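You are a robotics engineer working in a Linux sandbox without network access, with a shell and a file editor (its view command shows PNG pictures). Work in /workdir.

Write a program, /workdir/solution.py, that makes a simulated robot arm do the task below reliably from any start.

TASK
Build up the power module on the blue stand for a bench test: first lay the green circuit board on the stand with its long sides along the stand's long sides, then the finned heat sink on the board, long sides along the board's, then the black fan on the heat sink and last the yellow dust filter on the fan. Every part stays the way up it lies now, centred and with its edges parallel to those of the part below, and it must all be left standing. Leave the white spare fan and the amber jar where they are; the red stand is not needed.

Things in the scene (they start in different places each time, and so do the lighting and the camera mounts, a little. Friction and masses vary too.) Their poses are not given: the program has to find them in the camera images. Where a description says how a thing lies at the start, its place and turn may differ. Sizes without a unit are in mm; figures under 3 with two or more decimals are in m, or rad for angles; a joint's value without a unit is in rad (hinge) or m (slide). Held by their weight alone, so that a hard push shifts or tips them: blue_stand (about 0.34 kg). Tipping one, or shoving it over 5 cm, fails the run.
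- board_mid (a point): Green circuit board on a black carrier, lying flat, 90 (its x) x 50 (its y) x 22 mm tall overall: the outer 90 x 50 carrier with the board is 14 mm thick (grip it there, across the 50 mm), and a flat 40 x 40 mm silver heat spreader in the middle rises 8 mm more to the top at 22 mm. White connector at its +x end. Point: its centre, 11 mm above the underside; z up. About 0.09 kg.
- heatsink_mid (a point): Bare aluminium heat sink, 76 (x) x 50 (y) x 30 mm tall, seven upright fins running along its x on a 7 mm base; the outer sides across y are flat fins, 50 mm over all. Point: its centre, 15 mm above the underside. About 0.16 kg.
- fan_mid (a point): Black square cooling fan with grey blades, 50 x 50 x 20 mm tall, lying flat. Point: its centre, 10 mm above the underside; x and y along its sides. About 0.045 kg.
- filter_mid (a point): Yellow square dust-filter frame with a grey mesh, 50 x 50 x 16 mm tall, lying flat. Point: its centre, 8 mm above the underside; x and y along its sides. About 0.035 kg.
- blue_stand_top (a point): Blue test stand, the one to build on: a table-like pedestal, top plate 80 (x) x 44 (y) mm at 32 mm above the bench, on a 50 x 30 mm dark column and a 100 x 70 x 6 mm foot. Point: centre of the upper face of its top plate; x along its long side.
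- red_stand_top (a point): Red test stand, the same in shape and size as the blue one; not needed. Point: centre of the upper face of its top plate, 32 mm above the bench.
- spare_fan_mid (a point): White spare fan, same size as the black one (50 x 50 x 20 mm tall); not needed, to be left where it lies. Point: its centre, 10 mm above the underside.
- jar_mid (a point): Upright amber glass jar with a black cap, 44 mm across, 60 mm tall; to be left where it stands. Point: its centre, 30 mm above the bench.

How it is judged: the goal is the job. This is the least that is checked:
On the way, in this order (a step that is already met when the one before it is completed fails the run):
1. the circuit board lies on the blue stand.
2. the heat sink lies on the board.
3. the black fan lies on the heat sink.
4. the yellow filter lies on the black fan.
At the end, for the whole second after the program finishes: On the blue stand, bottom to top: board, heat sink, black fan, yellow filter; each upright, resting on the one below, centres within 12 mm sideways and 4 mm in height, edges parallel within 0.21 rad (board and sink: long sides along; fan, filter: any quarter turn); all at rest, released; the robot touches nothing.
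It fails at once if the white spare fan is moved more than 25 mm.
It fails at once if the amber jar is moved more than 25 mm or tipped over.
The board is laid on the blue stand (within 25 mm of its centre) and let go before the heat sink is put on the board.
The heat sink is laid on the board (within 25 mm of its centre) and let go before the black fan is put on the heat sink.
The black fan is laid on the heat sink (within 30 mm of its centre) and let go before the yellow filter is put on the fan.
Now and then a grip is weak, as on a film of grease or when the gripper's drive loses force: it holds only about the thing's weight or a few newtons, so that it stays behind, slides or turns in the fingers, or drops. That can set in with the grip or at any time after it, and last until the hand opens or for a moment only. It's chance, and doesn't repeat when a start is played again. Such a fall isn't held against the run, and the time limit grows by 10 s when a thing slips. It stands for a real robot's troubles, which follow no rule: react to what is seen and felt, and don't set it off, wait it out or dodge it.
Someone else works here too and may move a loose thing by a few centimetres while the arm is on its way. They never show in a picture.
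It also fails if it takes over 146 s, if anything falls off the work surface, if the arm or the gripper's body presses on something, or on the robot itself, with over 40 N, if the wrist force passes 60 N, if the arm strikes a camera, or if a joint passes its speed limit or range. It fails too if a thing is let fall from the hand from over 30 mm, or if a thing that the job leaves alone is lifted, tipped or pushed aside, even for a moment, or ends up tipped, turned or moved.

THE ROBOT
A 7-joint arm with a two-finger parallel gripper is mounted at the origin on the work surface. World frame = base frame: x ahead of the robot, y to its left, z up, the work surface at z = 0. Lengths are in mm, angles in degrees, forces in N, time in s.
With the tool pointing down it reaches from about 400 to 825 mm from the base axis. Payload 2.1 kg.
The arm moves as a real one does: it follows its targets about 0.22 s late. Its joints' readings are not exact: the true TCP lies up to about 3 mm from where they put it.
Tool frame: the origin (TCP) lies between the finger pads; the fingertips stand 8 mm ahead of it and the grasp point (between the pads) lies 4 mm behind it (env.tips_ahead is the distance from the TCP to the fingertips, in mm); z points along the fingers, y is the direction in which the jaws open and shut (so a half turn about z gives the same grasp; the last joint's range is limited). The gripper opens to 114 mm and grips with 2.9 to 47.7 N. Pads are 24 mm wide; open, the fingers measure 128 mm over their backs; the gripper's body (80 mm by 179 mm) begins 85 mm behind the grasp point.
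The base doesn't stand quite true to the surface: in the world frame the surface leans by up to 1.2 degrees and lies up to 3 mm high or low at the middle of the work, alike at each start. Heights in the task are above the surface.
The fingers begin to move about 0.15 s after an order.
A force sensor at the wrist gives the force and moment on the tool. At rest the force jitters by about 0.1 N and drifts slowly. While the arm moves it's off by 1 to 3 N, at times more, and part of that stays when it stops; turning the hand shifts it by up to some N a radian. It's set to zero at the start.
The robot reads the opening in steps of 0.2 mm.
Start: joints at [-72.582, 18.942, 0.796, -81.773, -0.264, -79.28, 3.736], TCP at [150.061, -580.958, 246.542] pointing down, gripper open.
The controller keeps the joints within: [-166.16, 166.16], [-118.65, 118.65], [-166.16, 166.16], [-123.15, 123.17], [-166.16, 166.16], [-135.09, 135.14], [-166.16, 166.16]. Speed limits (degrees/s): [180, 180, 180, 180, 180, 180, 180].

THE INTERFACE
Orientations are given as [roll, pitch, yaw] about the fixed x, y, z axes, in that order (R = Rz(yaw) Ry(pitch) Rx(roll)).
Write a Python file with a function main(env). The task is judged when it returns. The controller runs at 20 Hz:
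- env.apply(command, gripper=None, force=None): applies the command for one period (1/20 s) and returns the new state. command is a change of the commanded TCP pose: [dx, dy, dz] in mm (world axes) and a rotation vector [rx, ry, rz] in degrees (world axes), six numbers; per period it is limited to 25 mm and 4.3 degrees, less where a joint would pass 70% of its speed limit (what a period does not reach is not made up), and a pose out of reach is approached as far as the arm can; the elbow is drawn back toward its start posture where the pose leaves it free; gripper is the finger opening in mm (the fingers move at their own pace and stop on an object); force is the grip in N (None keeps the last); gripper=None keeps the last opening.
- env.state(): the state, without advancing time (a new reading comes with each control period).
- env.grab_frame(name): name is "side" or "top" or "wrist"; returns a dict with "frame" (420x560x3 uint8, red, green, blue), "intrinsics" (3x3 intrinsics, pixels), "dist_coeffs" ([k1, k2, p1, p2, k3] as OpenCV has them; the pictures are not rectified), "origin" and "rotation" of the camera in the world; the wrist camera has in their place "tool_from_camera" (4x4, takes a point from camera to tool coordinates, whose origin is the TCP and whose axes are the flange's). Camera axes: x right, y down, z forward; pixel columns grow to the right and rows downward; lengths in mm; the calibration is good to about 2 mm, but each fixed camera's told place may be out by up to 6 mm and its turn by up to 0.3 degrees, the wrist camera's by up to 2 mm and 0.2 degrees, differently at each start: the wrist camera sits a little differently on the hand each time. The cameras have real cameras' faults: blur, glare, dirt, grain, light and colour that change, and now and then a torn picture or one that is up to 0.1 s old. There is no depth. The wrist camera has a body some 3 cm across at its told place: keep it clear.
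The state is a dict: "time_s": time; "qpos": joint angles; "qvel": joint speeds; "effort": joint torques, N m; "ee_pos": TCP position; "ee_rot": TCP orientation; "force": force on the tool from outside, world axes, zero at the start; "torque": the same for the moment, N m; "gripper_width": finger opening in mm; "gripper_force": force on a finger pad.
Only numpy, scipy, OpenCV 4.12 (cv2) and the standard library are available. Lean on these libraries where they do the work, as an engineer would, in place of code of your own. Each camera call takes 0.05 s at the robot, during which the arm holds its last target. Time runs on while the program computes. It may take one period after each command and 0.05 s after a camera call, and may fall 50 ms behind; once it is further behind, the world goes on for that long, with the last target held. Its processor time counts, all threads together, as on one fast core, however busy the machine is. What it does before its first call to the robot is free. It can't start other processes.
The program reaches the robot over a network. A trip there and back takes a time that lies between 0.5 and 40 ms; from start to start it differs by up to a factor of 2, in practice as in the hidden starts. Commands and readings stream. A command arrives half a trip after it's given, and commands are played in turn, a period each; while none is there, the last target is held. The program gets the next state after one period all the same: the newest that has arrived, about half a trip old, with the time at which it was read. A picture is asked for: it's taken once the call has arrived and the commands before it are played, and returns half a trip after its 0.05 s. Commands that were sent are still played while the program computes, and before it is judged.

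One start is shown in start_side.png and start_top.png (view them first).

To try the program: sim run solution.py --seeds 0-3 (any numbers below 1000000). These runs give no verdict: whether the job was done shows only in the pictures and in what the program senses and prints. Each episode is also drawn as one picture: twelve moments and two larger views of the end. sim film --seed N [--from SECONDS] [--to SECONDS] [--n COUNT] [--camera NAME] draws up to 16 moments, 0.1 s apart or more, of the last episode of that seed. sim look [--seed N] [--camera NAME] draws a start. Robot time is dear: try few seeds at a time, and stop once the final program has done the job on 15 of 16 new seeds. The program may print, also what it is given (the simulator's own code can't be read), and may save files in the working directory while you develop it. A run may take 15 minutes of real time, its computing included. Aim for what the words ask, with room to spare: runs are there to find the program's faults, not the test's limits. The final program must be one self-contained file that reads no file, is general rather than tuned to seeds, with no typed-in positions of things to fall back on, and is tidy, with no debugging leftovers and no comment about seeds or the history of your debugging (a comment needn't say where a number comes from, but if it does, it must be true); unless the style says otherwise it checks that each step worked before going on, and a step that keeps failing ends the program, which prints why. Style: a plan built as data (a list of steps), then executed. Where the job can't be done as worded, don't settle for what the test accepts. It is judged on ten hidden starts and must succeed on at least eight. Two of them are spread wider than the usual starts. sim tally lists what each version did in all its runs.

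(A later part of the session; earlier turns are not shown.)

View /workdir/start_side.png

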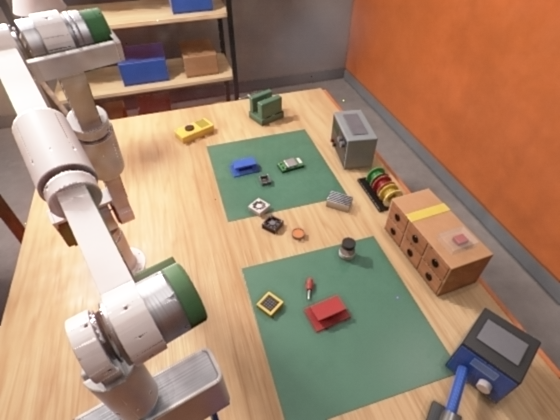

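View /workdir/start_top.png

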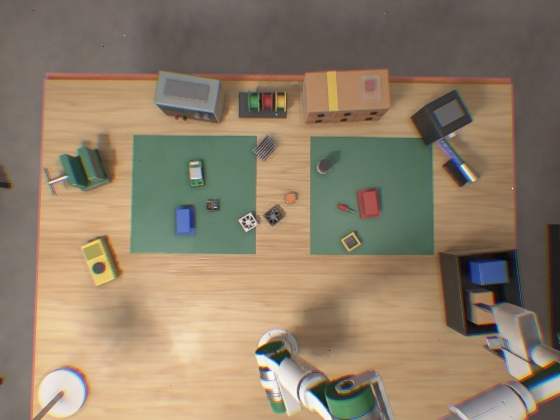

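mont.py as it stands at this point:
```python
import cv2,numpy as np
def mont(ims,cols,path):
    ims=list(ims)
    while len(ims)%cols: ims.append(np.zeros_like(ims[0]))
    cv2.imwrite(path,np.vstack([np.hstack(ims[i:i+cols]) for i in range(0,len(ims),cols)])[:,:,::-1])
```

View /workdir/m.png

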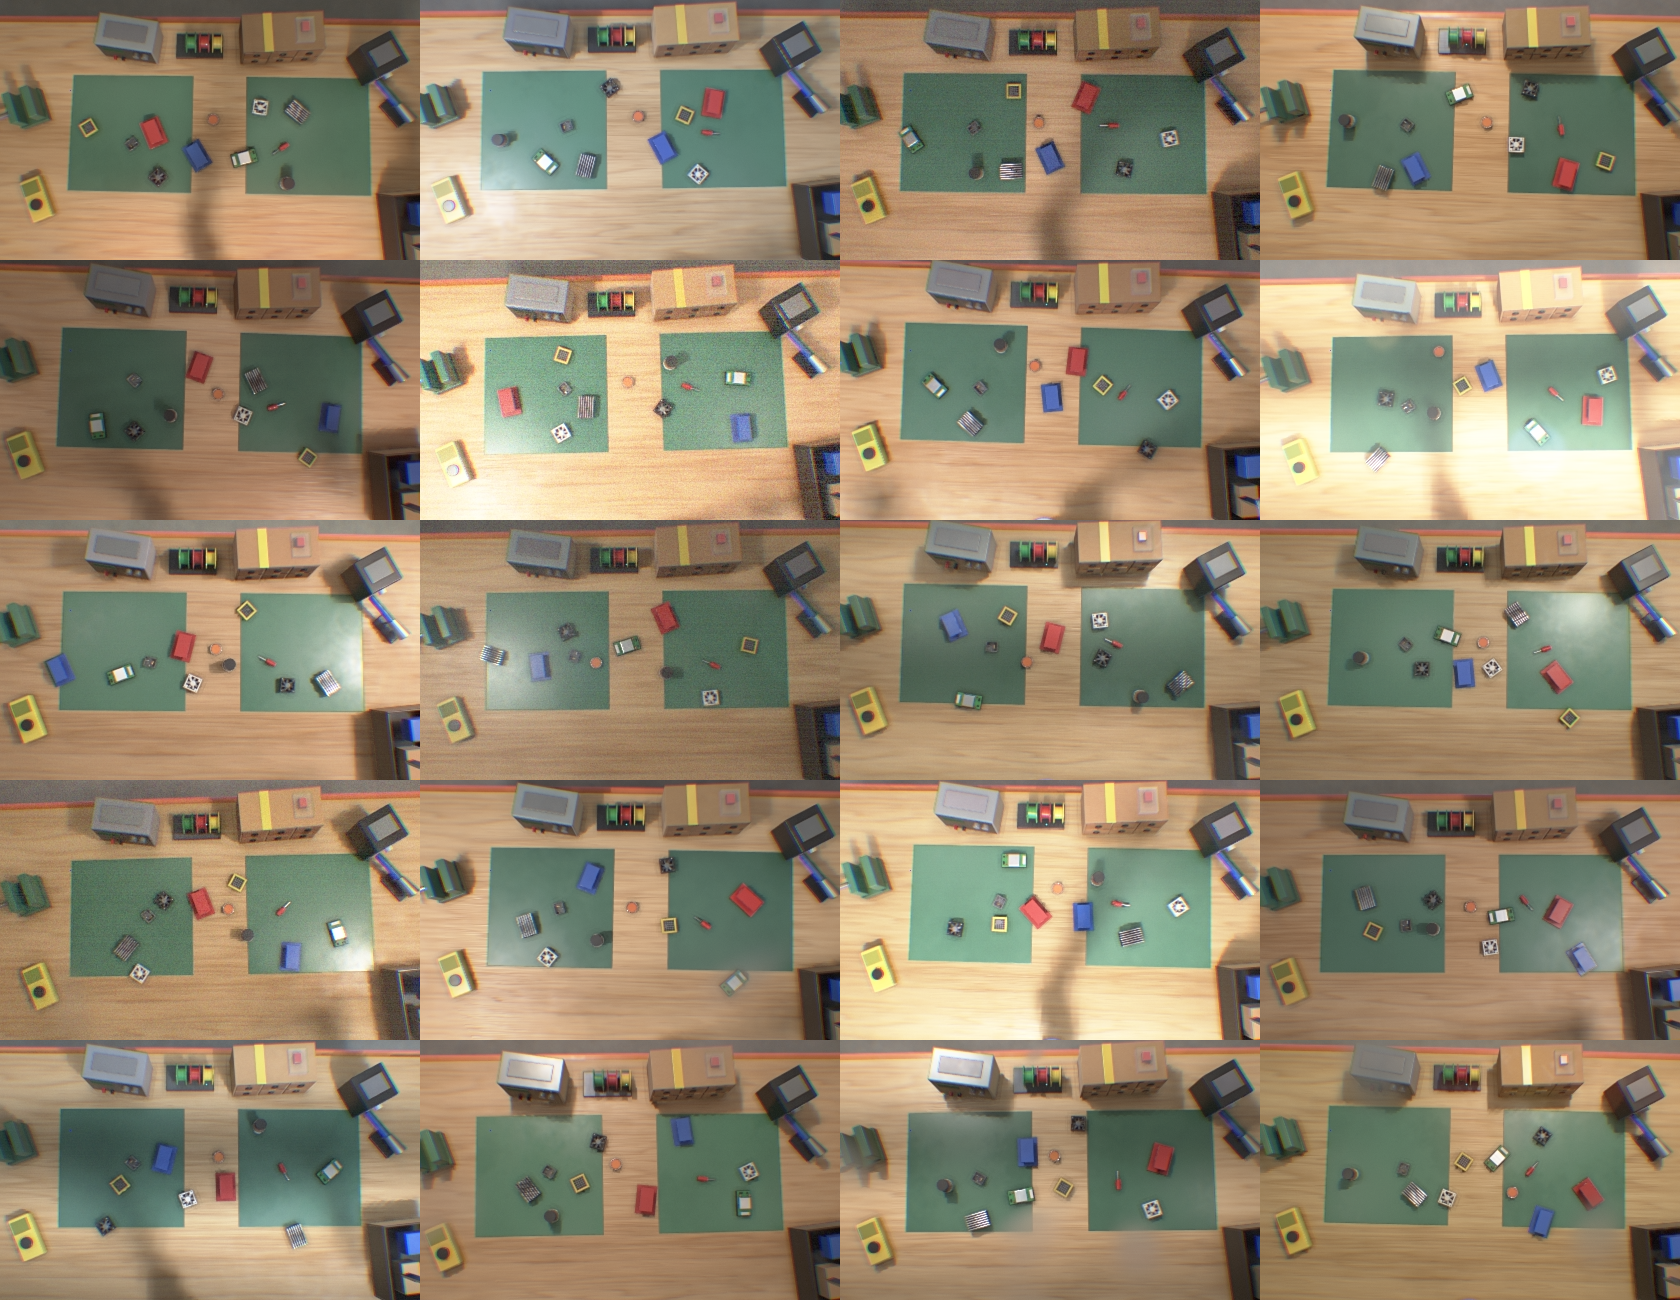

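```bash
cd /workdir; cat > solution.py <<'E'
"""Stack board, heat sink, fan and filter on the blue stand.

PLAN (at the end of the file) lists the steps and main() executes them. Things are found by
matching wire-frame models of their edges to pictures from the wrist camera. Every step checks
its outcome; a failed step sends the plan back to an earlier one, a limited number of times.

Lengths are in mm and angles in degrees. Poses are 4x4 matrices in the bench frame (z = 0 on the
bench). A thing's frame lies in the middle of its underside. The hand's frame lies between the
fingertips, with z up along the fingers, y across the jaws and x toward the wrist camera.
"""
from collections import Counter, namedtuple
from dataclasses import dataclass
from itertools import product

import cv2
import numpy as np
from scipy import fft
from scipy.optimize import least_squares
from scipy.spatial import cKDTree
from scipy.spatial.transform import Rotation

inv, norm = np.linalg.inv, np.linalg.norm


class StepFailed(Exception):
    """A step did not achieve its purpose; the message says why."""


class GripLost(StepFailed):
    """The jaws closed in on the part they were holding."""


# ------------------------------------------------------------------------------------ geometry

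def pose(x=0.0, y=0.0, z=0.0, roll=0.0, pitch=0.0, yaw=0.0):
    T = np.eye(4)
    T[:3, :3] = Rotation.from_euler("xyz", [roll, pitch, yaw], degrees=True).as_matrix()
    T[:3, 3] = x, y, z
    return T


def wrap(angle, period=360.0):
    return (angle + period / 2) % period - period / 2


def azimuth(p):
    return np.degrees(np.arctan2(p[1], p[0]))


def heading(T):
    return azimuth(T[:3, 0])


def tilt(T):
    return np.degrees(np.arccos(np.clip(T[2, 2], -1, 1)))


def wrist_turn(T):
    """How far a hand pose is turned from facing straight away from the robot's base."""
    return wrap(heading(T) - azimuth(T[:3, 3]))


def coordinates(T):
    """x, y, z, roll, pitch, yaw of a hand pose; yaw is unwrapped to suit the last joint."""
    roll, pitch, _ = Rotation.from_matrix(T[:3, :3]).as_euler("xyz", degrees=True)
    return np.r_[T[:3, 3], roll, pitch, azimuth(T[:3, 3]) + wrist_turn(T)]


def transform(T, points):
    return points @ T[:3, :3].T + T[:3, 3]


def at_height(T, z):
    return pose(z=z - T[2, 3]) @ T


def levelled(T, z):
    return pose(T[0, 3], T[1, 3], z, yaw=heading(T))


def corners(xs, ys, zs):
    return np.array(list(product(xs, ys, zs)), float)


def polar(radius, angle):
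    return np.stack([radius * np.cos(np.radians(angle)), radius * np.sin(np.radians(angle))], -1)


# The bench's lean in the robot's base frame, measured by touching it at five places.
BASE_FROM_BENCH = pose(z=0.8, roll=0.40, pitch=0.39)
REACH = (405.0, 800.0)         # of the hand from the base axis
MAX_WRIST_TURN = 135.0
TALLEST_LOOSE = 60.0           # the jar
GRIP_WIDTH = 50.0
GRIP_FORCE = 30.0
JAWS_CLEAR = GRIP_WIDTH + 16.0
JAWS_OPEN = 114.0
PERIOD = 0.05
TIME_LIMIT = 146.0
MAX_FAILURES = 4               # per step


# -------------------------------------------------------------------------------------- models
# An edge point is a row: x, y, z, normal x, normal y, signed, weight. On a signed edge the
# thing's tint rises along the normal; an unsigned edge is any change of colour.

def rectangle(length, width, z, sign, centre=(0.0, 0.0), weight=1.0):
    """Edge points of a level rectangle with more (+1), less (-1) or any (0) tint inside."""
    rows, half = [], np.array([length, width]) / 2
    for axis, side in product((0, 1), (-1, 1)):
        count = max(int(half[1 - axis]), 2)
        for along in (np.arange(count) + 0.5) / count * 2 - 1:
            point, normal = np.zeros(2), np.zeros(2)
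            point[axis], point[1 - axis] = side * half[axis], along * half[1 - axis]
            normal[axis] = -side * (sign or 1)
            rows.append([*(point + centre), z, *normal, abs(sign), weight])
    return np.array(rows)


def disc(radius, z, centre=(0.0, 0.0), weight=1.0):
    """Edge points of a level disc with more tint inside."""
    outward = polar(1.0, np.linspace(0, 360, max(int(3 * radius), 8), endpoint=False))
    return np.array([[*(centre + radius * d), z, *-d, 1, weight] for d in outward])


@dataclass(eq=False)
class Thing:
    name: str
    size: tuple           # overall length, width, height
    top: tuple            # length and width of its highest face
    symmetry: float       # the turn after which it looks the same
    tint: tuple           # mix of red, green and blue in which its signed edges show
    edges: np.ndarray
    grip_height: float = 4.0   # of the fingertips above its underside

    @property
    def height(self):
        return self.size[2]

    @property
    def quarter_turns(self):
        """The turns that leave its footprint the same."""
        return range(0, 360, 90 if self.size[0] == self.size[1] else 180)

    def box(self):
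        length, width, height = self.size
        return corners((-length / 2, length / 2), (-width / 2, width / 2), (0, height))

    def solid(self):
        """Points that fill its bounding box."""
        low, high = self.box()[[0, -1]]
        return corners(*(np.linspace(a, b, int((b - a) / 6) + 2) for a, b in zip(low, high)))


LIGHT, BLUE, YELLOW = (0.33, 0.34, 0.33), (-0.4, -0.6, 1.0), (0.2, 0.8, -1.0)

STAND = Thing("blue stand", (100, 70, 32), (80, 44), 180, BLUE, np.vstack([
    rectangle(100, 70, 6, +1), rectangle(80, 44, 32, 0, weight=0.7)]))
BOARD = Thing("circuit board", (90, 50, 22), (40, 40), 360, LIGHT, np.vstack([
    rectangle(40, 40, 22, +1), rectangle(10.5, 30, 20, +1, centre=(36, 0)),
    rectangle(87, 47, 14, 0, weight=0.5)]))
SINK = Thing("heat sink", (76, 50, 30), (76, 50), 180, LIGHT, np.vstack([
    rectangle(76, 3.2, 30, +1, centre=(0, y)) for y in np.linspace(-23.5, 23.5, 7)]), 8.0)
SINK.edges[SINK.edges[:, 3] != 0, 6] = 4.0    # only the fins' ends fix its place lengthwise
FAN = Thing("black fan", (50, 50, 20), (50, 50), 90, LIGHT, np.vstack([
    rectangle(50, 50, 20, 0), disc(8.7, 20, weight=1.5),
    *(disc(2.1, 20, centre=c, weight=1.5) for c in product((-20.5, 20.5), repeat=2))]))
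FILTER = Thing("yellow filter", (50, 50, 16), (50, 50), 90, YELLOW, np.vstack([
    rectangle(50, 50, 16, +1), rectangle(38, 38, 16, -1)]))


# -------------------------------------------------------------------------------------- vision

EDGE_FLOOR = 4.0     # grey levels per pixel at which an edge counts half
MIN_SCORE = 0.42     # share of a model's edges that must show

# How freely a fit may change x, y, z, roll, pitch and yaw.
RESTING = np.array([50, 50, 0.3, 0.05, 0.05, 50])
UNKNOWN_REST = np.array([50, 50, 20, 10, 10, 50])
IN_JAWS = np.array([20, 5, 5, 0.2, 5, 1])

Sighting = namedtuple("Sighting", "score pose")
UNSEEN = Sighting(0.0, None)


def gradients(image):
    """Complex gradient (d/dcolumn + i d/drow) of each colour channel."""
    smooth = cv2.GaussianBlur(image.astype(np.float32), (0, 0), 0.7)
    return (cv2.Sobel(smooth, -1, 1, 0) + 1j * cv2.Sobel(smooth, -1, 0, 1)) / 8


def sample(image, pixels):
    return cv2.remap(image, pixels.astype(np.float32), None, cv2.INTER_LINEAR)


class View:
    """An undistorted picture, the pose of its camera and a mask of what is unobstructed."""

    def __init__(self, shot, camera):
        self.K, self.camera = np.array(shot["intrinsics"]), camera
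        self.origin = camera[:3, 3]
        self.image = cv2.undistort(shot["frame"], self.K, np.array(shot["dist_coeffs"]))
        slope = gradients(self.image)
        self.slope_u, self.slope_v = slope.real.copy(), slope.imag.copy()
        self.clear = np.zeros(self.image.shape[:2], np.uint8)
        self.clear[6:-6, 6:-6] = 1

    def project(self, points):
        rays = (points - self.origin) @ self.camera[:3, :3] @ self.K.T
        return rays[..., :2] / np.maximum(rays[..., 2:], 1.0)

    def hide(self, points, margin=8):
        """Mask the convex body spanned by the points."""
        hull = cv2.convexHull(self.project(points).round().astype(np.int32))
        cv2.fillConvexPoly(self.clear, hull, 0)
        cv2.polylines(self.clear, [hull], True, 0, 2 * margin)

    def slide(self, points, z):
        """Move points along their lines of sight to the height z."""
        rays = points - self.origin
        return self.origin + rays * (z - self.origin[2]) / rays[..., 2:]

    def visible(self, thing, T):
        """Which of a thing's edge points this view shows."""
        points = thing.edges[:, :3]
        rays = transform(inv(T), self.origin) - points
        crossing = points + rays * (thing.height - points[:, 2:]) / rays[:, 2:]
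        covered = np.all(np.abs(crossing[:, :2]) < np.array(thing.top) / 2 + 1, axis=1)
        covered &= points[:, 2] < thing.height - 3
        return ~covered & (sample(self.clear, self.project(transform(T, points))[None])[0] > 0)


class Patch:
    """A view resampled on a level square, for trying a model at every place and turn."""

    def __init__(self, view, centre, radius, z, cell):
        self.view, self.z, self.cell = view, z, cell
        count = fft.next_fast_len(int(2 * (radius + 60) / cell))
        axis = (np.arange(count) - count // 2) * cell
        self.grid = np.dstack([*np.meshgrid(centre[0] + axis, centre[1] + axis),
                               np.full((count, count), z)])
        self.inside = norm(self.grid[..., :2] - centre[:2], axis=2) <= radius
        pixels = view.project(self.grid)
        self.slope = gradients(sample(view.image, pixels)) * sample(view.clear, pixels)[..., None]
        strongest = np.abs(self.slope).argmax(2)[..., None]
        slope = np.take_along_axis(self.slope, strongest, 2)[..., 0]
        self.unsigned = fft.fft2(slope ** 2 / (np.abs(slope) + EDGE_FLOOR) ** 2)

    def candidates(self, thing, count):
        """The level poses at which the thing's edges correlate best with the picture."""
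        slope = self.slope @ np.float32(thing.tint)
        spectra = np.stack([self.unsigned, fft.fft2(slope / (np.abs(slope) + EDGE_FLOOR))])
        n, edges = len(slope), thing.edges
        middle, signed = self.grid[n // 2, n // 2], edges[:, 5].astype(int)
        best, best_yaw = np.zeros((n, n), np.float32), np.zeros((n, n))
        for yaw in np.arange(0, thing.symmetry, 5.0):
            T = pose(*middle[:2], self.z - thing.height, yaw=yaw)
            flat = self.view.slide(transform(T, edges[:, :3]), self.z) - middle
            column, row = np.round(flat[:, :2] / self.cell).astype(int).T
            normal = (edges[:, 3] + 1j * edges[:, 4]) * np.exp(1j * np.radians(yaw))
            template = np.zeros((2, n, n), np.complex64)
            np.add.at(template, (signed, row, column), edges[:, 6] * normal ** (2 - signed))
            score = fft.ifft2((spectra * fft.fft2(template).conj()).sum(0)).real
            best_yaw[score > best] = yaw
            best = np.maximum(best, score)
        best *= self.inside
        found = []
        for _ in range(count):
            row, column = np.unravel_index(best.argmax(), best.shape)
            x, y = self.view.slide(self.grid[row, column], self.z)[:2]
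            found.append(pose(x, y, self.z - thing.height, yaw=best_yaw[row, column]))
            cv2.circle(best, (int(column), int(row)), int(6 / self.cell), 0, -1)
        return found


def match_edges(view, thing, T, reach):
    """Find the picture's edge within reach (mm) of each visible model point.

    Returns the model rows, their normals and matches in the picture, and match quality (0..1).
    """
    edges = thing.edges[view.visible(thing, T)]
    if len(edges) == 0:
        return edges, np.zeros((0, 2)), np.zeros((0, 2)), np.zeros(0)
    zero = np.zeros(len(edges))
    pixels, ahead, across = (
        view.project(transform(T, edges[:, :3] + step))
        for step in (0, np.c_[-edges[:, 4], edges[:, 3], zero], np.c_[edges[:, 3:5], zero]))
    normals = (ahead - pixels)[:, ::-1] * [1, -1]
    pixels_per_mm = norm(normals, axis=1, keepdims=True)
    normals *= np.sign(np.sum(normals * (across - pixels), 1, keepdims=True)) / pixels_per_mm
    steps = np.linspace(-1, 1, 25)
    offsets = steps * max(reach * pixels_per_mm.mean(), 0.7)
    probes = pixels[:, None] + offsets[:, None] * normals[:, None]
    slope = sample(view.slope_u, probes) + 1j * sample(view.slope_v, probes)
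    slope *= (normals[:, 0] - 1j * normals[:, 1])[:, None, None]
    strongest = np.take_along_axis(slope, np.abs(slope.real).argmax(2)[..., None], 2)[..., 0]
    slope = np.where(edges[:, 5:6] > 0, slope @ thing.tint, strongest * np.sign(strongest.real))
    pick = np.arange(len(edges)), (slope.real * (1 - 0.3 * steps ** 2)).argmax(1)
    rise, sideways = np.maximum(slope[pick].real, 0), np.abs(slope[pick].imag)
    return edges, normals, probes[pick], np.maximum(rise - sideways, 0) / (rise + EDGE_FLOOR)


def edge_score(view, thing, T):
    """Share of the thing's edges that show at this pose; None if it is largely out of sight."""
    edges, _, _, quality = match_edges(view, thing, T, 0.5)
    if len(edges) < 0.55 * len(thing.edges):
        return None
    return np.average(quality, weights=edges[:, 6])


def is_white_fan(views, T):
    """The two fans have the same shape, but only the white one's frame is as light as its hub."""
    def lightness(view, rows):
        return np.median(sample(view.image, view.project(transform(T, rows[:, :3]))[None]))

    return all(lightness(view, rectangle(46, 46, 20, 0)) > 0.85 * lightness(view, disc(4, 20))
               for view in views)


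def fit(views, thing, start, freedom, reaches=(3.0, 1.8, 1.0)):
    """Refine a pose by pulling the model's edges onto those in the views."""
    views = [view for view in views if edge_score(view, thing, start) is not None]
    if not views:
        return UNSEEN
    pivot = pose(z=thing.height)

    def moved(change):
        return start @ pivot @ pose(*change) @ inv(pivot)

    def residuals(change):
        T = moved(change)
        misses = [np.sum((view.project(transform(T, edges[:, :3])) - found) * normals, axis=1)
                  * quality * np.sqrt(edges[:, 6])
                  for view, (edges, normals, found, quality) in zip(views, matches)]
        misses = np.concatenate(misses)
        return np.r_[misses / (1 + (misses / 0.5) ** 2) ** 0.25, change / freedom]

    change = np.zeros(6)
    for reach in reaches:
        matches = [match_edges(view, thing, moved(change), reach) for view in views]
        change = least_squares(residuals, change, ftol=1e-3, max_nfev=6).x
    T = moved(change)
    if thing is FAN and is_white_fan(views, T):
        return UNSEEN
    return Sighting(np.mean([edge_score(view, thing, T) or 0.0 for view in views]), T)


def best_of(sightings):
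    return max(sightings, key=lambda sighting: sighting.score, default=UNSEEN)


def search(view, thing, near, radius, freedom=RESTING):
    """The best match in one view within radius of a pose and about at its height."""
    patch = Patch(view, near[:3, 3], radius, near[2, 3] + thing.height, 1.0 if radius < 80 else 1.5)
    return best_of(fit([view], thing, T, freedom) for T in patch.candidates(thing, 3))


def search_bench(views, things):
    """For each thing, its best match on the bench over all the views."""
    sightings = {thing: [] for thing in things}
    for view in views:
        centre = view.slide(view.origin + view.camera[:3, 2], 20.0) * [0.95, 0.95, 1]
        patch = Patch(view, centre, 240.0, 22.0, 2.0)
        for thing in things:
            for T in patch.candidates(thing, 2):
                top = view.slide(transform(T, np.array([0, 0, thing.height])), thing.height)
                rough = pose(*top[:2], yaw=heading(T))
                if REACH[0] - 40 < norm(top[:2]) < REACH[1] + 30:
                    sightings[thing].append(fit([view], thing, rough, RESTING, (8.0, 3.0, 1.5)))
    return {thing: best_of(fit(views, thing, seen.pose, RESTING, (2.5, 1.5))
                           for seen in sightings[thing] if seen.score > 0.6 * MIN_SCORE)
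            for thing in things}


def find_clutter(view):
    """Bench points (x, y) at which the top camera sees a colour unlike the surroundings."""
    axis_x, axis_y = np.arange(150.0, 900.0, 4), np.arange(-750.0, 750.0, 4)
    grid = np.dstack(np.meshgrid(axis_x, axis_y, 15.0))
    image = cv2.GaussianBlur(sample(view.image, view.project(grid)), (0, 0), 1.0)
    ratio = np.log((image + 10.0) / (cv2.medianBlur(image, 41) + 10.0))
    odd = (np.ptp(ratio, axis=2) > 0.22) | (ratio.mean(2) > 0.35)
    return grid[cv2.morphologyEx(odd.astype(np.uint8), cv2.MORPH_OPEN, np.ones((3, 3))) > 0, :2]


# ----------------------------------------------------------------------------------------- arm

class Arm:
    """Moves the hand, works the jaws and takes pictures, all in the bench frame."""

    def __init__(self, env):
        self.env = env
        self.tool_from_hand = pose(z=env.tips_ahead, roll=180)
        self.state = env.state()
        self.target = self.hand
        self.holding = False

    @property
    def hand(self):
        tool = pose(*self.state["ee_pos"], *self.state["ee_rot"])
        return inv(BASE_FROM_BENCH) @ tool @ self.tool_from_hand

    @property
    def width(self):
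        return self.state["gripper_width"]

    @property
    def push(self):
        """Upward force on the hand."""
        return self.state["force"][2]

    def step(self, target, jaws=None):
        """Command a hand pose for one period, watching over the grip."""
        old, new = (BASE_FROM_BENCH @ T @ inv(self.tool_from_hand) for T in (self.target, target))
        turn = Rotation.from_matrix(new[:3, :3] @ old[:3, :3].T).as_rotvec(degrees=True)
        self.state = self.env.apply(np.r_[new[:3, 3] - old[:3, 3], turn],
                                    gripper=jaws, force=GRIP_FORCE)
        self.target = target
        if self.holding and self.width < GRIP_WIDTH - 4:
            self.holding = False
            raise GripLost("the part slipped from the jaws")

    def settle(self):
        """Wait until the hand is still, and take where it stands as the commanded pose."""
        trail = []
        while len(trail) < 30 and (len(trail) < 6 or norm(np.ptp(trail[-3:], axis=0)) > 0.3):
            self.step(self.target)
            trail.append(transform(self.hand, np.array([60.0, 0, 0])))
        self.target = self.hand

    def move(self, *waypoints, speed=350.0, jaws=None):
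        """Go through the waypoints, with rounded corners, and come to rest on the last."""
        knots = np.array([coordinates(T) for T in (self.target, *waypoints)])
        legs = np.diff(knots, axis=0)
        times = np.maximum(norm(legs[:, :3], axis=1) / speed, norm(legs[:, 3:], axis=1) / 70.0)
        times = np.r_[0, np.cumsum(times + 1e-6)]
        window = np.hanning(11)[1:-1]
        ticks = np.arange(1 - len(window), times[-1] / PERIOD + len(window)) * PERIOD
        for row in zip(*(np.convolve(np.interp(ticks, times, column), window / window.sum(), "valid")
                         for column in knots.T)):
            self.step(pose(*row), jaws)
        self.settle()

    def lower(self, goal, speed, force):
        """Go down to the goal, but stop on meeting the force. Returns whether it was met."""
        free, start, end = self.push, coordinates(self.target), coordinates(goal)
        count = int(norm((end - start)[:3]) / (speed * PERIOD)) + 1
        for i in range(1, count + 7):
            self.step(pose(*(start + (end - start) * min(i / count, 1))))
            if self.push - free > force:
                self.step(at_height(self.target, self.hand[2, 3]))
                return True
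        return False

    def set_jaws(self, opening):
        """Open or close the jaws and wait until they stop."""
        widths = []
        while len(widths) < 50 and (len(widths) < 7 or np.ptp(widths[-3:]) > 0.3):
            self.step(self.target, opening)
            widths.append(self.width)

    def look(self):
        """A wrist picture with the gripper masked out."""
        shot = self.env.grab_frame("wrist")
        self.step(self.target)
        hand = self.hand
        view = View(shot, hand @ inv(self.tool_from_hand) @ np.array(shot["tool_from_camera"]))
        for side in (-1, 1):
            across = side * (self.width / 2 + np.array([1.0, 8.0]))
            view.hide(transform(hand, corners((-13, 13), across, (0, 110))), margin=4)
        view.clear[int(0.86 * len(view.clear)):] = 0
        return view

    def look_from_above(self):
        shot = self.env.grab_frame("top")
        return View(shot, inv(BASE_FROM_BENCH) @ pose(*shot["origin"], *shot["rotation"]))


# ----------------------------------------------------------------------------------------- job

# Where a thing is put in the hand's frame (x, y) to be looked at; the later ones escape glare.
LOOK_SPOTS = ((50, -20), (55, 55), (50, -90), (0, -20))
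LOOK_SPOTS_LOADED = ((80, -10), (60, -90), (60, 70))


def within_reach(T):
    radius = norm(T[:2, 3])
    return pose(*T[:2, 3] * (np.clip(radius, *REACH) / radius - 1)) @ T


def hand_clearance(hand, points):
    """Distances from the open fingers and from the gripper's body to the nearest point."""
    x, y, z = transform(inv(hand), points).T
    fingers = np.c_[abs(x) - 12, abs(abs(y) - JAWS_CLEAR / 2 - 3.5) - 3.5, -z]
    body = np.c_[abs(x) - 40, abs(y) - 90, 97 - z]
    return [norm(np.maximum(gaps, 0), axis=1).min(initial=np.inf) for gaps in (fingers, body)]


class Job:
    """The steps of the plan and what they have learnt about the scene."""

    def __init__(self, env):
        self.arm = Arm(env)
        self.poses = {}             # where each thing was last seen
        self.stack = [STAND]        # bottom to top
        self.clutter = np.zeros((0, 2))
        self.held = None
        self.grip = None            # the held part's pose in the hand's frame
        self.astray = set()         # parts that may lie some way from their noted pose

    # Moving about

    @property
    def stack_height(self):
        return sum(thing.height for thing in self.stack)

    @property
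    def safe_height(self):
        """Height of the fingertips at which they and their load clear everything."""
        return max(self.stack_height, TALLEST_LOOSE) + (self.held.grip_height + 20 if self.held else 35)

    def obstacles(self, but):
        """Points on everything known to be on the bench but one thing."""
        points = [transform(T, thing.solid()) for thing, T in self.poses.items() if thing is not but]
        return np.vstack([*points, np.insert(self.clutter, 2, 20.0, axis=1)])

    def route(self, start, goal):
        """Points of an arc about the base; with a load, it passes over as little as it can."""
        share = np.linspace(0, 1, 25)
        angles = azimuth(start) + share * (azimuth(goal) - azimuth(start))
        first, last = norm(start), norm(goal)
        direct = polar(first + share * (last - first), angles)
        if not self.held:
            return direct
        obstacles = cKDTree(self.obstacles(self.held)[:, :2])

        def cost(path):
            exposed = np.clip((80 - obstacles.query(path[1:])[0]) / 40, 0, 1)
            return norm(np.diff(path, axis=0), axis=1) @ (1 + 4 * exposed)

        detours = [polar(np.interp(share, [0, 0.25, 0.75, 1], [first, a, b, last]), angles)
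                   for a, b in product(np.linspace(REACH[0] + 10, 700, 8), repeat=2)]
        return min([direct, *detours], key=cost)

    def travel(self, goal):
        """Rise to a safe height, cross over and come down on the goal."""
        start, end = coordinates(self.arm.target), coordinates(goal)
        path = self.route(start[:2], end[:2])
        distance = np.r_[0, np.cumsum(norm(np.diff(path, axis=0), axis=1) + 1e-6)]
        rows = start + np.outer(distance / distance[-1], end - start)
        rows[:, :2] = path
        rows[:, 2] = np.linspace(*np.maximum([start[2], end[2]], self.safe_height), len(rows))
        if start[2] < self.safe_height - 10:
            self.arm.move(at_height(self.arm.target, self.safe_height), speed=200.0)
        self.arm.move(*(pose(*row) for row in rows), goal,
                      speed=280.0 if self.held else 400.0, jaws=None if self.held else JAWS_OPEN)

    def look_at(self, T, yaw, spot, z):
        """Take a picture with the pose T under the given spot of the hand's frame."""
        self.travel(within_reach(pose(*T[:2, 3], z, yaw=yaw) @ pose(-spot[0], -spot[1])))
        return self.arm.look()

    # Finding things

    def scan(self, things):
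        """Photograph the whole work area and note where the things lie."""
        angles = np.linspace(-48, 48, 5) * (1 if self.arm.hand[1, 3] < 0 else -1)
        views = []
        for angle in angles:
            self.travel(pose(*polar(620.0, angle), 300.0, yaw=angle))
            views.append(self.arm.look())
        for thing, seen in search_bench(views, things).items():
            if seen.score < 0.7 * MIN_SCORE:
                raise StepFailed(f"the {thing.name} is nowhere to be seen")
            self.poses[thing] = seen.pose
            self.astray.discard(thing)

    def find_astray(self, part):
        """Look for a part around the place where it was lost, on the bench or on the stack."""
        near = self.poses[part]
        levels = [0.0, 25.0]
        if norm((near - self.poses[STAND])[:2, 3]) < 170:
            levels.append(self.stack_height)
        for spot in LOOK_SPOTS[:2]:
            view = self.look_at(near, azimuth(near[:3, 3]), spot, self.safe_height + 90)
            seen = best_of(search(view, part, at_height(near, z), 150.0, UNKNOWN_REST) for z in levels)
            if seen.score > MIN_SCORE:
                self.poses[part] = seen.pose
                self.astray.discard(part)
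                return
        self.scan([part])

    def sight(self, thing, yaw, freedom=RESTING):
        """Find a thing near its noted pose from close by; returns the view that showed it."""
        near = self.poses[thing]
        for spot in LOOK_SPOTS:
            view = self.look_at(near, yaw, spot, max(self.safe_height, near[2, 3] + thing.height + 35))
            seen = search(view, thing, near, 75.0, freedom)
            if seen.score > MIN_SCORE:
                self.poses[thing] = seen.pose
                return view
        self.astray.add(thing)
        raise StepFailed(f"the {thing.name} is not where it was")

    def measure_grip(self, view):
        """Update the held part's pose in the hand. Returns how far it has moved, or None."""
        hand, part = self.arm.hand, self.held
        seen = fit([view], part, hand @ self.grip, IN_JAWS)
        if seen.score < 1.25 * MIN_SCORE:
            seen = best_of([seen, *(
                fit([view], part, hand @ pose(z=-sag, pitch=turn) @ self.grip, IN_JAWS)
                for sag, turn in product((0, 6, 12), (-30, -15, 0, 15, 30)))])
        if seen.score < 0.85 * MIN_SCORE:
            return None
        before, self.grip = self.grip, inv(hand) @ seen.pose
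        return norm(transform(self.grip, part.box()) - transform(before, part.box()), axis=1).max()

    # Handling parts

    def choose_grasp(self, part):
        """The hand pose for gripping a part that best keeps clear of its neighbours."""
        T, obstacles = self.poses[part], self.obstacles(part)
        options = []
        for turn, lean in product(part.quarter_turns, (0, -12, 12, -24, 24)):
            tips = part.grip_height + 12 * np.sin(np.radians(abs(lean)))
            hand = T @ pose(z=tips, pitch=lean, yaw=turn)
            if abs(wrist_turn(hand)) < MAX_WRIST_TURN - 20:
                fingers, body = hand_clearance(hand, obstacles)
                cost = (abs(wrist_turn(hand)) / 45 + abs(lean) / 4
                        + max(12 - fingers, 0) / 2 + max(14 - body, 0) * 2)
                options.append((cost, hand))
        return min(options, key=lambda option: option[0])[1]

    def release(self):
        """Open the jaws and withdraw upward."""
        self.arm.holding = False
        self.arm.set_jaws(JAWS_CLEAR)
        self.poses[self.held] = levelled(self.arm.hand @ self.grip, (self.arm.hand @ self.grip)[2, 3])
        rise, self.held = self.held.height + 12, None
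        self.arm.move(pose(z=rise) @ self.arm.target, speed=150.0)

    def set_aside(self):
        """Put the held part down on the nearest free piece of bench."""
        part, here = self.held, self.arm.hand
        spots = np.array([polar(r, a) for r in range(440, 700, 20) for a in range(-50, 51, 2)])
        room = np.minimum(cKDTree(self.obstacles(part)[:, :2]).query(spots)[0],
                          norm(spots - self.poses[STAND][:2, 3], axis=1) - 70)
        spot = spots[np.argmin(norm(spots - here[:2, 3], axis=1) + 20 * np.maximum(80 - room, 0))]
        above = pose(*spot, self.safe_height, yaw=azimuth(spot) + np.clip(wrist_turn(here), -90, 90))
        self.travel(above)
        self.arm.move(at_height(above, 50.0), speed=150.0)
        self.put_down()
        self.astray.add(part)

    def put_down(self, level=0.0):
        """Lower the held part onto whatever is under it and let go."""
        self.arm.lower(at_height(self.arm.target, level + 1.0), 20.0, 4.0)
        self.release()

    def recover(self):
        """Empty the hand after a failed step without letting anything fall from it."""
        if not self.held:
            return
        part, lost_at = self.held, self.arm.hand
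        try:
            self.arm.settle()
            self.arm.set_jaws(0.0)
            if self.arm.width > 8.0:
                self.set_aside()
                return
        except GripLost:
            return self.recover()
        self.held = None
        self.poses[part] = levelled(lost_at, 0.0)
        self.astray.add(part)

    # Steps

    def survey(self, *things):
        """Find the things and note everything else on the bench as clutter."""
        clutter = find_clutter(self.arm.look_from_above())
        self.scan(things)
        known = cKDTree(np.vstack([transform(self.poses[t], t.solid())[:, :2] for t in things]))
        self.clutter = clutter[known.query(clutter)[0] > 14]

    def pick(self, part):
        """Find the part afresh, grip it and check that it comes up firmly held."""
        arm = self.arm
        if part in self.astray:
            self.find_astray(part)
        first = self.sight(part, heading(self.choose_grasp(part)), UNKNOWN_REST)
        grasp = self.choose_grasp(part)
        above = at_height(grasp, max(self.poses[part][2, 3] + part.height + 25, TALLEST_LOOSE + 5))
        if abs(wrap(heading(grasp) - heading(arm.hand))) > 30:
            self.travel(at_height(grasp, max(self.safe_height, above[2, 3])))
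        arm.move(at_height(above, arm.target[2, 3]), above, speed=200.0, jaws=JAWS_CLEAR + 14)
        second = arm.look()
        grip = inv(grasp) @ self.poses[part]
        seen = fit([first, second], part, self.poses[part], UNKNOWN_REST)
        if seen.score > 0 and abs(seen.pose[2, 3]) < 5 and tilt(seen.pose) < 6:
            seen = fit([first, second], part, levelled(seen.pose, 0.0), RESTING)
        if seen.score < 0.8 * MIN_SCORE or (edge_score(second, part, seen.pose) or 0) < 0.5 * MIN_SCORE:
            raise StepFailed(f"the {part.name} moved while the hand came near")
        self.poses[part] = seen.pose
        grasp = seen.pose @ inv(grip)

        arm.move(at_height(grasp, seen.pose[2, 3] + part.height + 10), speed=150.0, jaws=JAWS_CLEAR)
        if arm.lower(grasp, 35.0, 7.0) and arm.hand[2, 3] > grasp[2, 3] + 4:
            arm.move(above, speed=100.0)
            raise StepFailed(f"the fingers met something on the way down to the {part.name}")
        arm.set_jaws(0.0)
        # The grip is noted with the part's y axis across the jaws, which is how it is measured.
        grip = inv(arm.hand) @ seen.pose
        if part.symmetry == 90:
            grip = grip @ pose(yaw=-90 * round(heading(grip) / 90))
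        self.held, self.grip = part, grip
        if abs(arm.width - GRIP_WIDTH) > 3:
            width = arm.width
            self.release()
            raise StepFailed(f"the jaws closed to {width:.0f} mm on the {part.name}")
        arm.holding = True
        self.measure_grip(arm.look())
        arm.move(pose(z=20.0) @ arm.target, speed=100.0)
        if (self.measure_grip(arm.look()) or 0) > 5:
            self.put_down(seen.pose[2, 3])
            self.poses[part] = seen.pose
            raise StepFailed(f"the {part.name} slid in the jaws")

    def place(self, part, support):
        """Carry the part over, find its support afresh, lower it until it touches and let go."""
        arm = self.arm
        level = self.stack_height

        def seat(turn):
            return levelled(self.poses[support], level) @ pose(yaw=turn) @ inv(self.grip)

        def effort(turn):
            hand = seat(turn)
            return (abs(wrist_turn(hand)) + 0.3 * abs(wrist_turn(hand) - wrist_turn(arm.hand))
                    + max(REACH[0] - norm((hand @ pose(x=-80))[:2, 3]), 0)
                    + 1000 * (abs(wrist_turn(hand)) > MAX_WRIST_TURN - 20))

        turn = min(part.quarter_turns, key=effort)
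        for spot in LOOK_SPOTS_LOADED:
            before = self.poses[support]
            view = self.look_at(before, heading(seat(turn)), spot, self.safe_height)
            grip_seen = self.measure_grip(view) is not None
            view.hide(transform(arm.hand @ self.grip, part.box()), margin=3)
            seen = search(view, support, levelled(before, level - support.height), 70.0)
            if seen.score > MIN_SCORE:
                self.move_stack(seen.pose)
                if grip_seen and norm((seen.pose - before)[:2, 3]) < 20:
                    break
        else:
            if seen.score <= MIN_SCORE or not grip_seen:
                raise StepFailed(f"the {part.name if not grip_seen else support.name} is not to be seen")

        if tilt(seat(turn)) > 30:
            raise StepFailed(f"the {part.name} has turned too far in the jaws")
        hover = pose(z=12.0) @ seat(turn)
        arm.move(at_height(hover, max(arm.target[2, 3], hover[2, 3])), hover, speed=180.0)
        if (self.measure_grip(arm.look()) or 0) > 3:
            arm.move(pose(z=12.0) @ seat(turn), speed=100.0)
        arm.lower(pose(z=7.0) @ seat(turn), 30.0, 4.0)
        if not arm.lower(pose(z=-6.0) @ seat(turn), 14.0, 3.0):
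            self.measure_grip(arm.look())
            if (arm.hand @ self.grip)[2, 3] < level - 4:
                raise StepFailed(f"the {part.name} did not come to rest on the {support.name}")
        self.release()

    def move_stack(self, top):
        """Note that the stack's top part is seen at a pose; the rest is taken to be under it."""
        shift = top @ inv(self.poses[self.stack[-1]])
        shift = levelled(top, 0) @ pose(yaw=wrap(heading(shift), self.stack[-1].symmetry)
                                        - heading(shift)) @ inv(levelled(self.poses[self.stack[-1]], 0))
        for thing in self.stack:
            self.poses[thing] = shift @ self.poses[thing]

    def inspect(self, part, support):
        """Check that the part lies on its support, centred and square."""
        level = self.stack_height
        self.poses[part] = levelled(self.poses[support], level)
        view = self.sight(part, heading(self.arm.hand))
        free = fit([view], part, self.poses[part], UNKNOWN_REST)
        error = inv(self.poses[support]) @ self.poses[part]
        offset, twist = norm(error[:2, 3]), abs(wrap(heading(error), part.quarter_turns.step))
        if offset > 5 or twist > 5 or tilt(free.pose) > 10:
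            raise StepFailed(f"the {part.name} lies {offset:.0f} mm off centre, turned "
                             f"{twist:.0f} and tilted {tilt(free.pose):.0f} degrees")
        self.stack.append(part)
        print(f"{part.name} on {support.name}: {offset:.1f} mm, {twist:.1f} degrees off")


# ---------------------------------------------------------------------------------------- plan

Step = namedtuple("Step", "action things back")    # back: how many steps to go back on failure

PLAN = [
    Step(Job.survey, (STAND, BOARD, SINK, FAN, FILTER), back=0),

    Step(Job.pick, (BOARD,), back=0),
    Step(Job.place, (BOARD, STAND), back=1),
    Step(Job.inspect, (BOARD, STAND), back=2),

    Step(Job.pick, (SINK,), back=0),
    Step(Job.place, (SINK, BOARD), back=1),
    Step(Job.inspect, (SINK, BOARD), back=2),

    Step(Job.pick, (FAN,), back=0),
    Step(Job.place, (FAN, SINK), back=1),
    Step(Job.inspect, (FAN, SINK), back=2),

    Step(Job.pick, (FILTER,), back=0),
    Step(Job.place, (FILTER, FAN), back=1),
    Step(Job.inspect, (FILTER, FAN), back=2),
]


def main(env):
    cv2.setNumThreads(1)
    job, failures, index = Job(env), Counter(), 0
    while index < len(PLAN):
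        step = PLAN[index]
        try:
            step.action(job, *step.things)
            index += 1
        except StepFailed as reason:
            print(f"{job.arm.state['time_s']:.0f} s, {step.action.__name__}: {reason}")
            job.recover()
            failures[index] += 1
            if failures[index] >= MAX_FAILURES:
                print(f"Giving up: {step.action.__name__} failed {MAX_FAILURES} times; {reason}.")
                return
            index -= step.back
    print("The power module is built.")
E
cat > off.py <<'E'
import pickle,time,numpy as np,cv2,solution as S
from mont import mont
cv2.setNumThreads(1)
np.set_printoptions(precision=1,suppress=True,linewidth=160)
class FakeEnv:
    tips_ahead=8.0
    def __init__(s,f): s.f=f
    def state(s): return s.f['state']
    def grab_frame(s,n): return s.f
    def apply(s,*a,**k): return s.f['state']
def view(f):
    a=S.Arm(FakeEnv(f)); return a.look() if f['name']=='wrist' else a.look_from_above()
def draw(v,items,im=None,sc=1):
    if im is None:
        im=v.image.copy(); im[v.clear==0]//=2; im=cv2.resize(im,None,fx=sc,fy=sc)
    for th,T in items:
        if T is None: continue
        for p in v.project(S.transform(T,th.edges[v.visible(th,T),:3])): cv2.circle(im,tuple(int(x) for x in ((p+.5)*sc-.5).round()),0,(255,0,255),-1)
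    return im
def co(T): return None if T is None else np.r_[T[:3,3],S.Rotation.from_matrix(T[:3,:3]).as_euler('xyz',degrees=True)]
ALL=[S.STAND,S.BOARD,S.SINK,S.FAN,S.FILTER]
E
cat > t1.py <<'E'
from off import *
o,l=pickle.load(open('data/c0.pkl','rb'))
vs=[view(f) for f in o[2:5]]
t=time.process_time();r=S.search_bench(vs,ALL);print(time.process_time()-t)
for k,s in r.items(): print(k.name,round(s.score,2),co(s.pose))
ims=[draw(v,[(k,s.pose) for k,s in r.items()]) for v in vs]
o1,l=pickle.load(open('data/c1.pkl','rb'))
for i,th in enumerate([S.BOARD,S.FILTER,S.STAND,S.FAN,S.SINK]):
    vv=[view(f) for f in o1[3*i:3*i+3]]
    near=r[th].pose if th is not S.SINK else S.pose(368,395)
    for v in vv:
        t=time.process_time();s=S.search(v,th,near,75);t=time.process_time()-t
        u=S.fit([v],th,s.pose,S.UNKNOWN_REST)
        print(th.name,round(t,2),round(s.score,2),co(s.pose),round(u.score,2),co(u.pose), 'others',[round(S.search(v,x,near,75).score,2) for x in ALL if x is not th])
    u=S.fit([vv[0],vv[2]],th,s.pose,S.UNKNOWN_REST);print('   two',co(u.pose))
    ims.append(draw(v,[(th,s.pose)]))
v=view(o[0]);im=v.image.copy()
for p in v.project(np.insert(S.find_clutter(v),2,15,axis=1)): im[int(p[1])%420,int(p[0])%560]=(255,0,255)
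mont(ims+[im],3,'m.png')
E
python3 t1.py
```

View /workdir/m.png

```text
1.509915102
blue stand 0.72 [626.8 198.6  -0.2  -0.    0.   33.4]
circuit board 0.76 [ 627.4 -216.1   -0.1    0.    -0.   139.9]
heat sink 0.0 None
black fan 0.66 [533.8 413.7  -0.   -0.    0.   61.2]
yellow filter 0.54 [490.1  72.2  -0.    0.   -0.   49.7]
circuit board 0.16 0.81 [ 625.8 -215.2   -0.2   -0.     0.   139.8] 0.82 [ 625.7 -214.8   -2.3   -1.4   -0.8  139.9] others [np.float64(0.28), np.float64(0.21), np.float64(0.37), np.float64(0.29)]
circuit board 0.16 0.82 [ 627.2 -216.7   -0.3   -0.     0.   139.9] 0.83 [ 627.2 -216.3   -1.7   -1.    -0.8  139.9] others [np.float64(0.28), np.float64(0.22), np.float64(0.37), np.float64(0.22)]
circuit board 0.16 0.73 [ 627.  -216.9   -0.1   -0.    -0.   139.8] 0.73 [ 626.5 -216.2   -1.6   -1.3   -2.1  139.6] others [np.float64(0.26), np.float64(0.18), np.float64(0.33), np.float64(0.21)]
   two [ 625.1 -215.5   -4.2    0.4   -1.7  139.8]
yellow filter 0.06 0.72 [488.6  73.3   0.    0.    0.   49.7] 0.72 [489.2  73.1   2.9  -1.4  -0.3  49.6] others [np.float64(0.2), np.float64(0.36), np.float64(0.29), 0.0]
yellow filter 0.06 0.73 [490.1  72.9   0.1   0.    0.   49.6] 0.73 [490.5  72.7   1.9  -1.6  -0.   49.6] others [np.float64(0.2), np.float64(0.34), np.float64(0.3), 0.0]
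yellow filter 0.07 0.69 [489.9  72.9   0.1   0.    0.   49.8] 0.69 [490.5  72.8   2.6   1.   -0.8  49.7] others [np.float64(0.17), np.float64(0.35), np.float64(0.25), 0.0]
   two [487.9  73.4  -1.8   3.5   2.5  49.8]
blue stand 0.09 0.75 [629.2 199.7  -0.2  -0.   -0.   33.5] 0.75 [629.3 199.6  -0.1  -0.3  -0.2  33.4] others [np.float64(0.31), np.float64(0.18), 0.0, np.float64(0.19)]
blue stand 0.1 0.74 [627.3 198.4  -0.3  -0.   -0.   33.3] 0.74 [627.3 198.3  -0.5  -0.4  -0.1  33.3] others [np.float64(0.31), np.float64(0.16), np.float64(0.28), np.float64(0.2)]
blue stand 0.1 0.71 [627.3 198.3  -0.2  -0.   -0.   33.2] 0.71 [627.3 198.3  -0.3  -0.2  -0.3  33.1] others [np.float64(0.37), np.float64(0.19), 0.0, np.float64(0.18)]
   two [628.3 198.8   0.4  -0.5  -2.2  33.1]
black fan 0.07 0.67 [532.4 413.8  -0.    0.   -0.   60.8] 0.67 [531.5 414.7  -0.9   3.6  -1.1  60.6] others [np.float64(0.15), np.float64(0.24), np.float64(0.13), np.float64(0.08)]
black fan 0.07 0.64 [533.7 413.8  -0.    0.    0.   60.9] 0.63 [532.5 413.4  -0.6   2.6   3.   61.1] others [np.float64(0.14), np.float64(0.23), np.float64(0.12), np.float64(0.09)]
black fan 0.07 0.66 [533.3 414.3   0.    0.    0.   61. ] 0.6 [535.4 413.2  -2.3  -6.3  -0.2  60.8] others [np.float64(0.18), np.float64(0.27), np.float64(0.15), np.float64(0.08)]
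   two [533.1 413.5  -4.   -2.4   0.6  61. ]
heat sink 0.11 0.8 [359.3 388.6  -0.   -0.    0.   42.3] 0.8 [359.4 388.2  -0.   -0.7   0.4  42.3] others [np.float64(0.26), np.float64(0.37), 0.0, np.float64(0.12)]
heat sink 0.12 0.8 [361.1 388.7   0.1   0.   -0.   42.3] 0.8 [361.2 388.8   0.3   0.1  -0.4  42.3] others [np.float64(0.26), np.float64(0.36), np.float64(0.2), np.float64(0.12)]
heat sink 0.11 0.77 [360.8 388.6   0.1   0.    0.   42.4] 0.77 [360.6 388.5   0.2   0.1   0.4  42.5] others [np.float64(0.33), np.float64(0.37), np.float64(0.2), np.float64(0.13)]
   two [357.8 390.2  -3.5   4.3   0.6  42.5]
```

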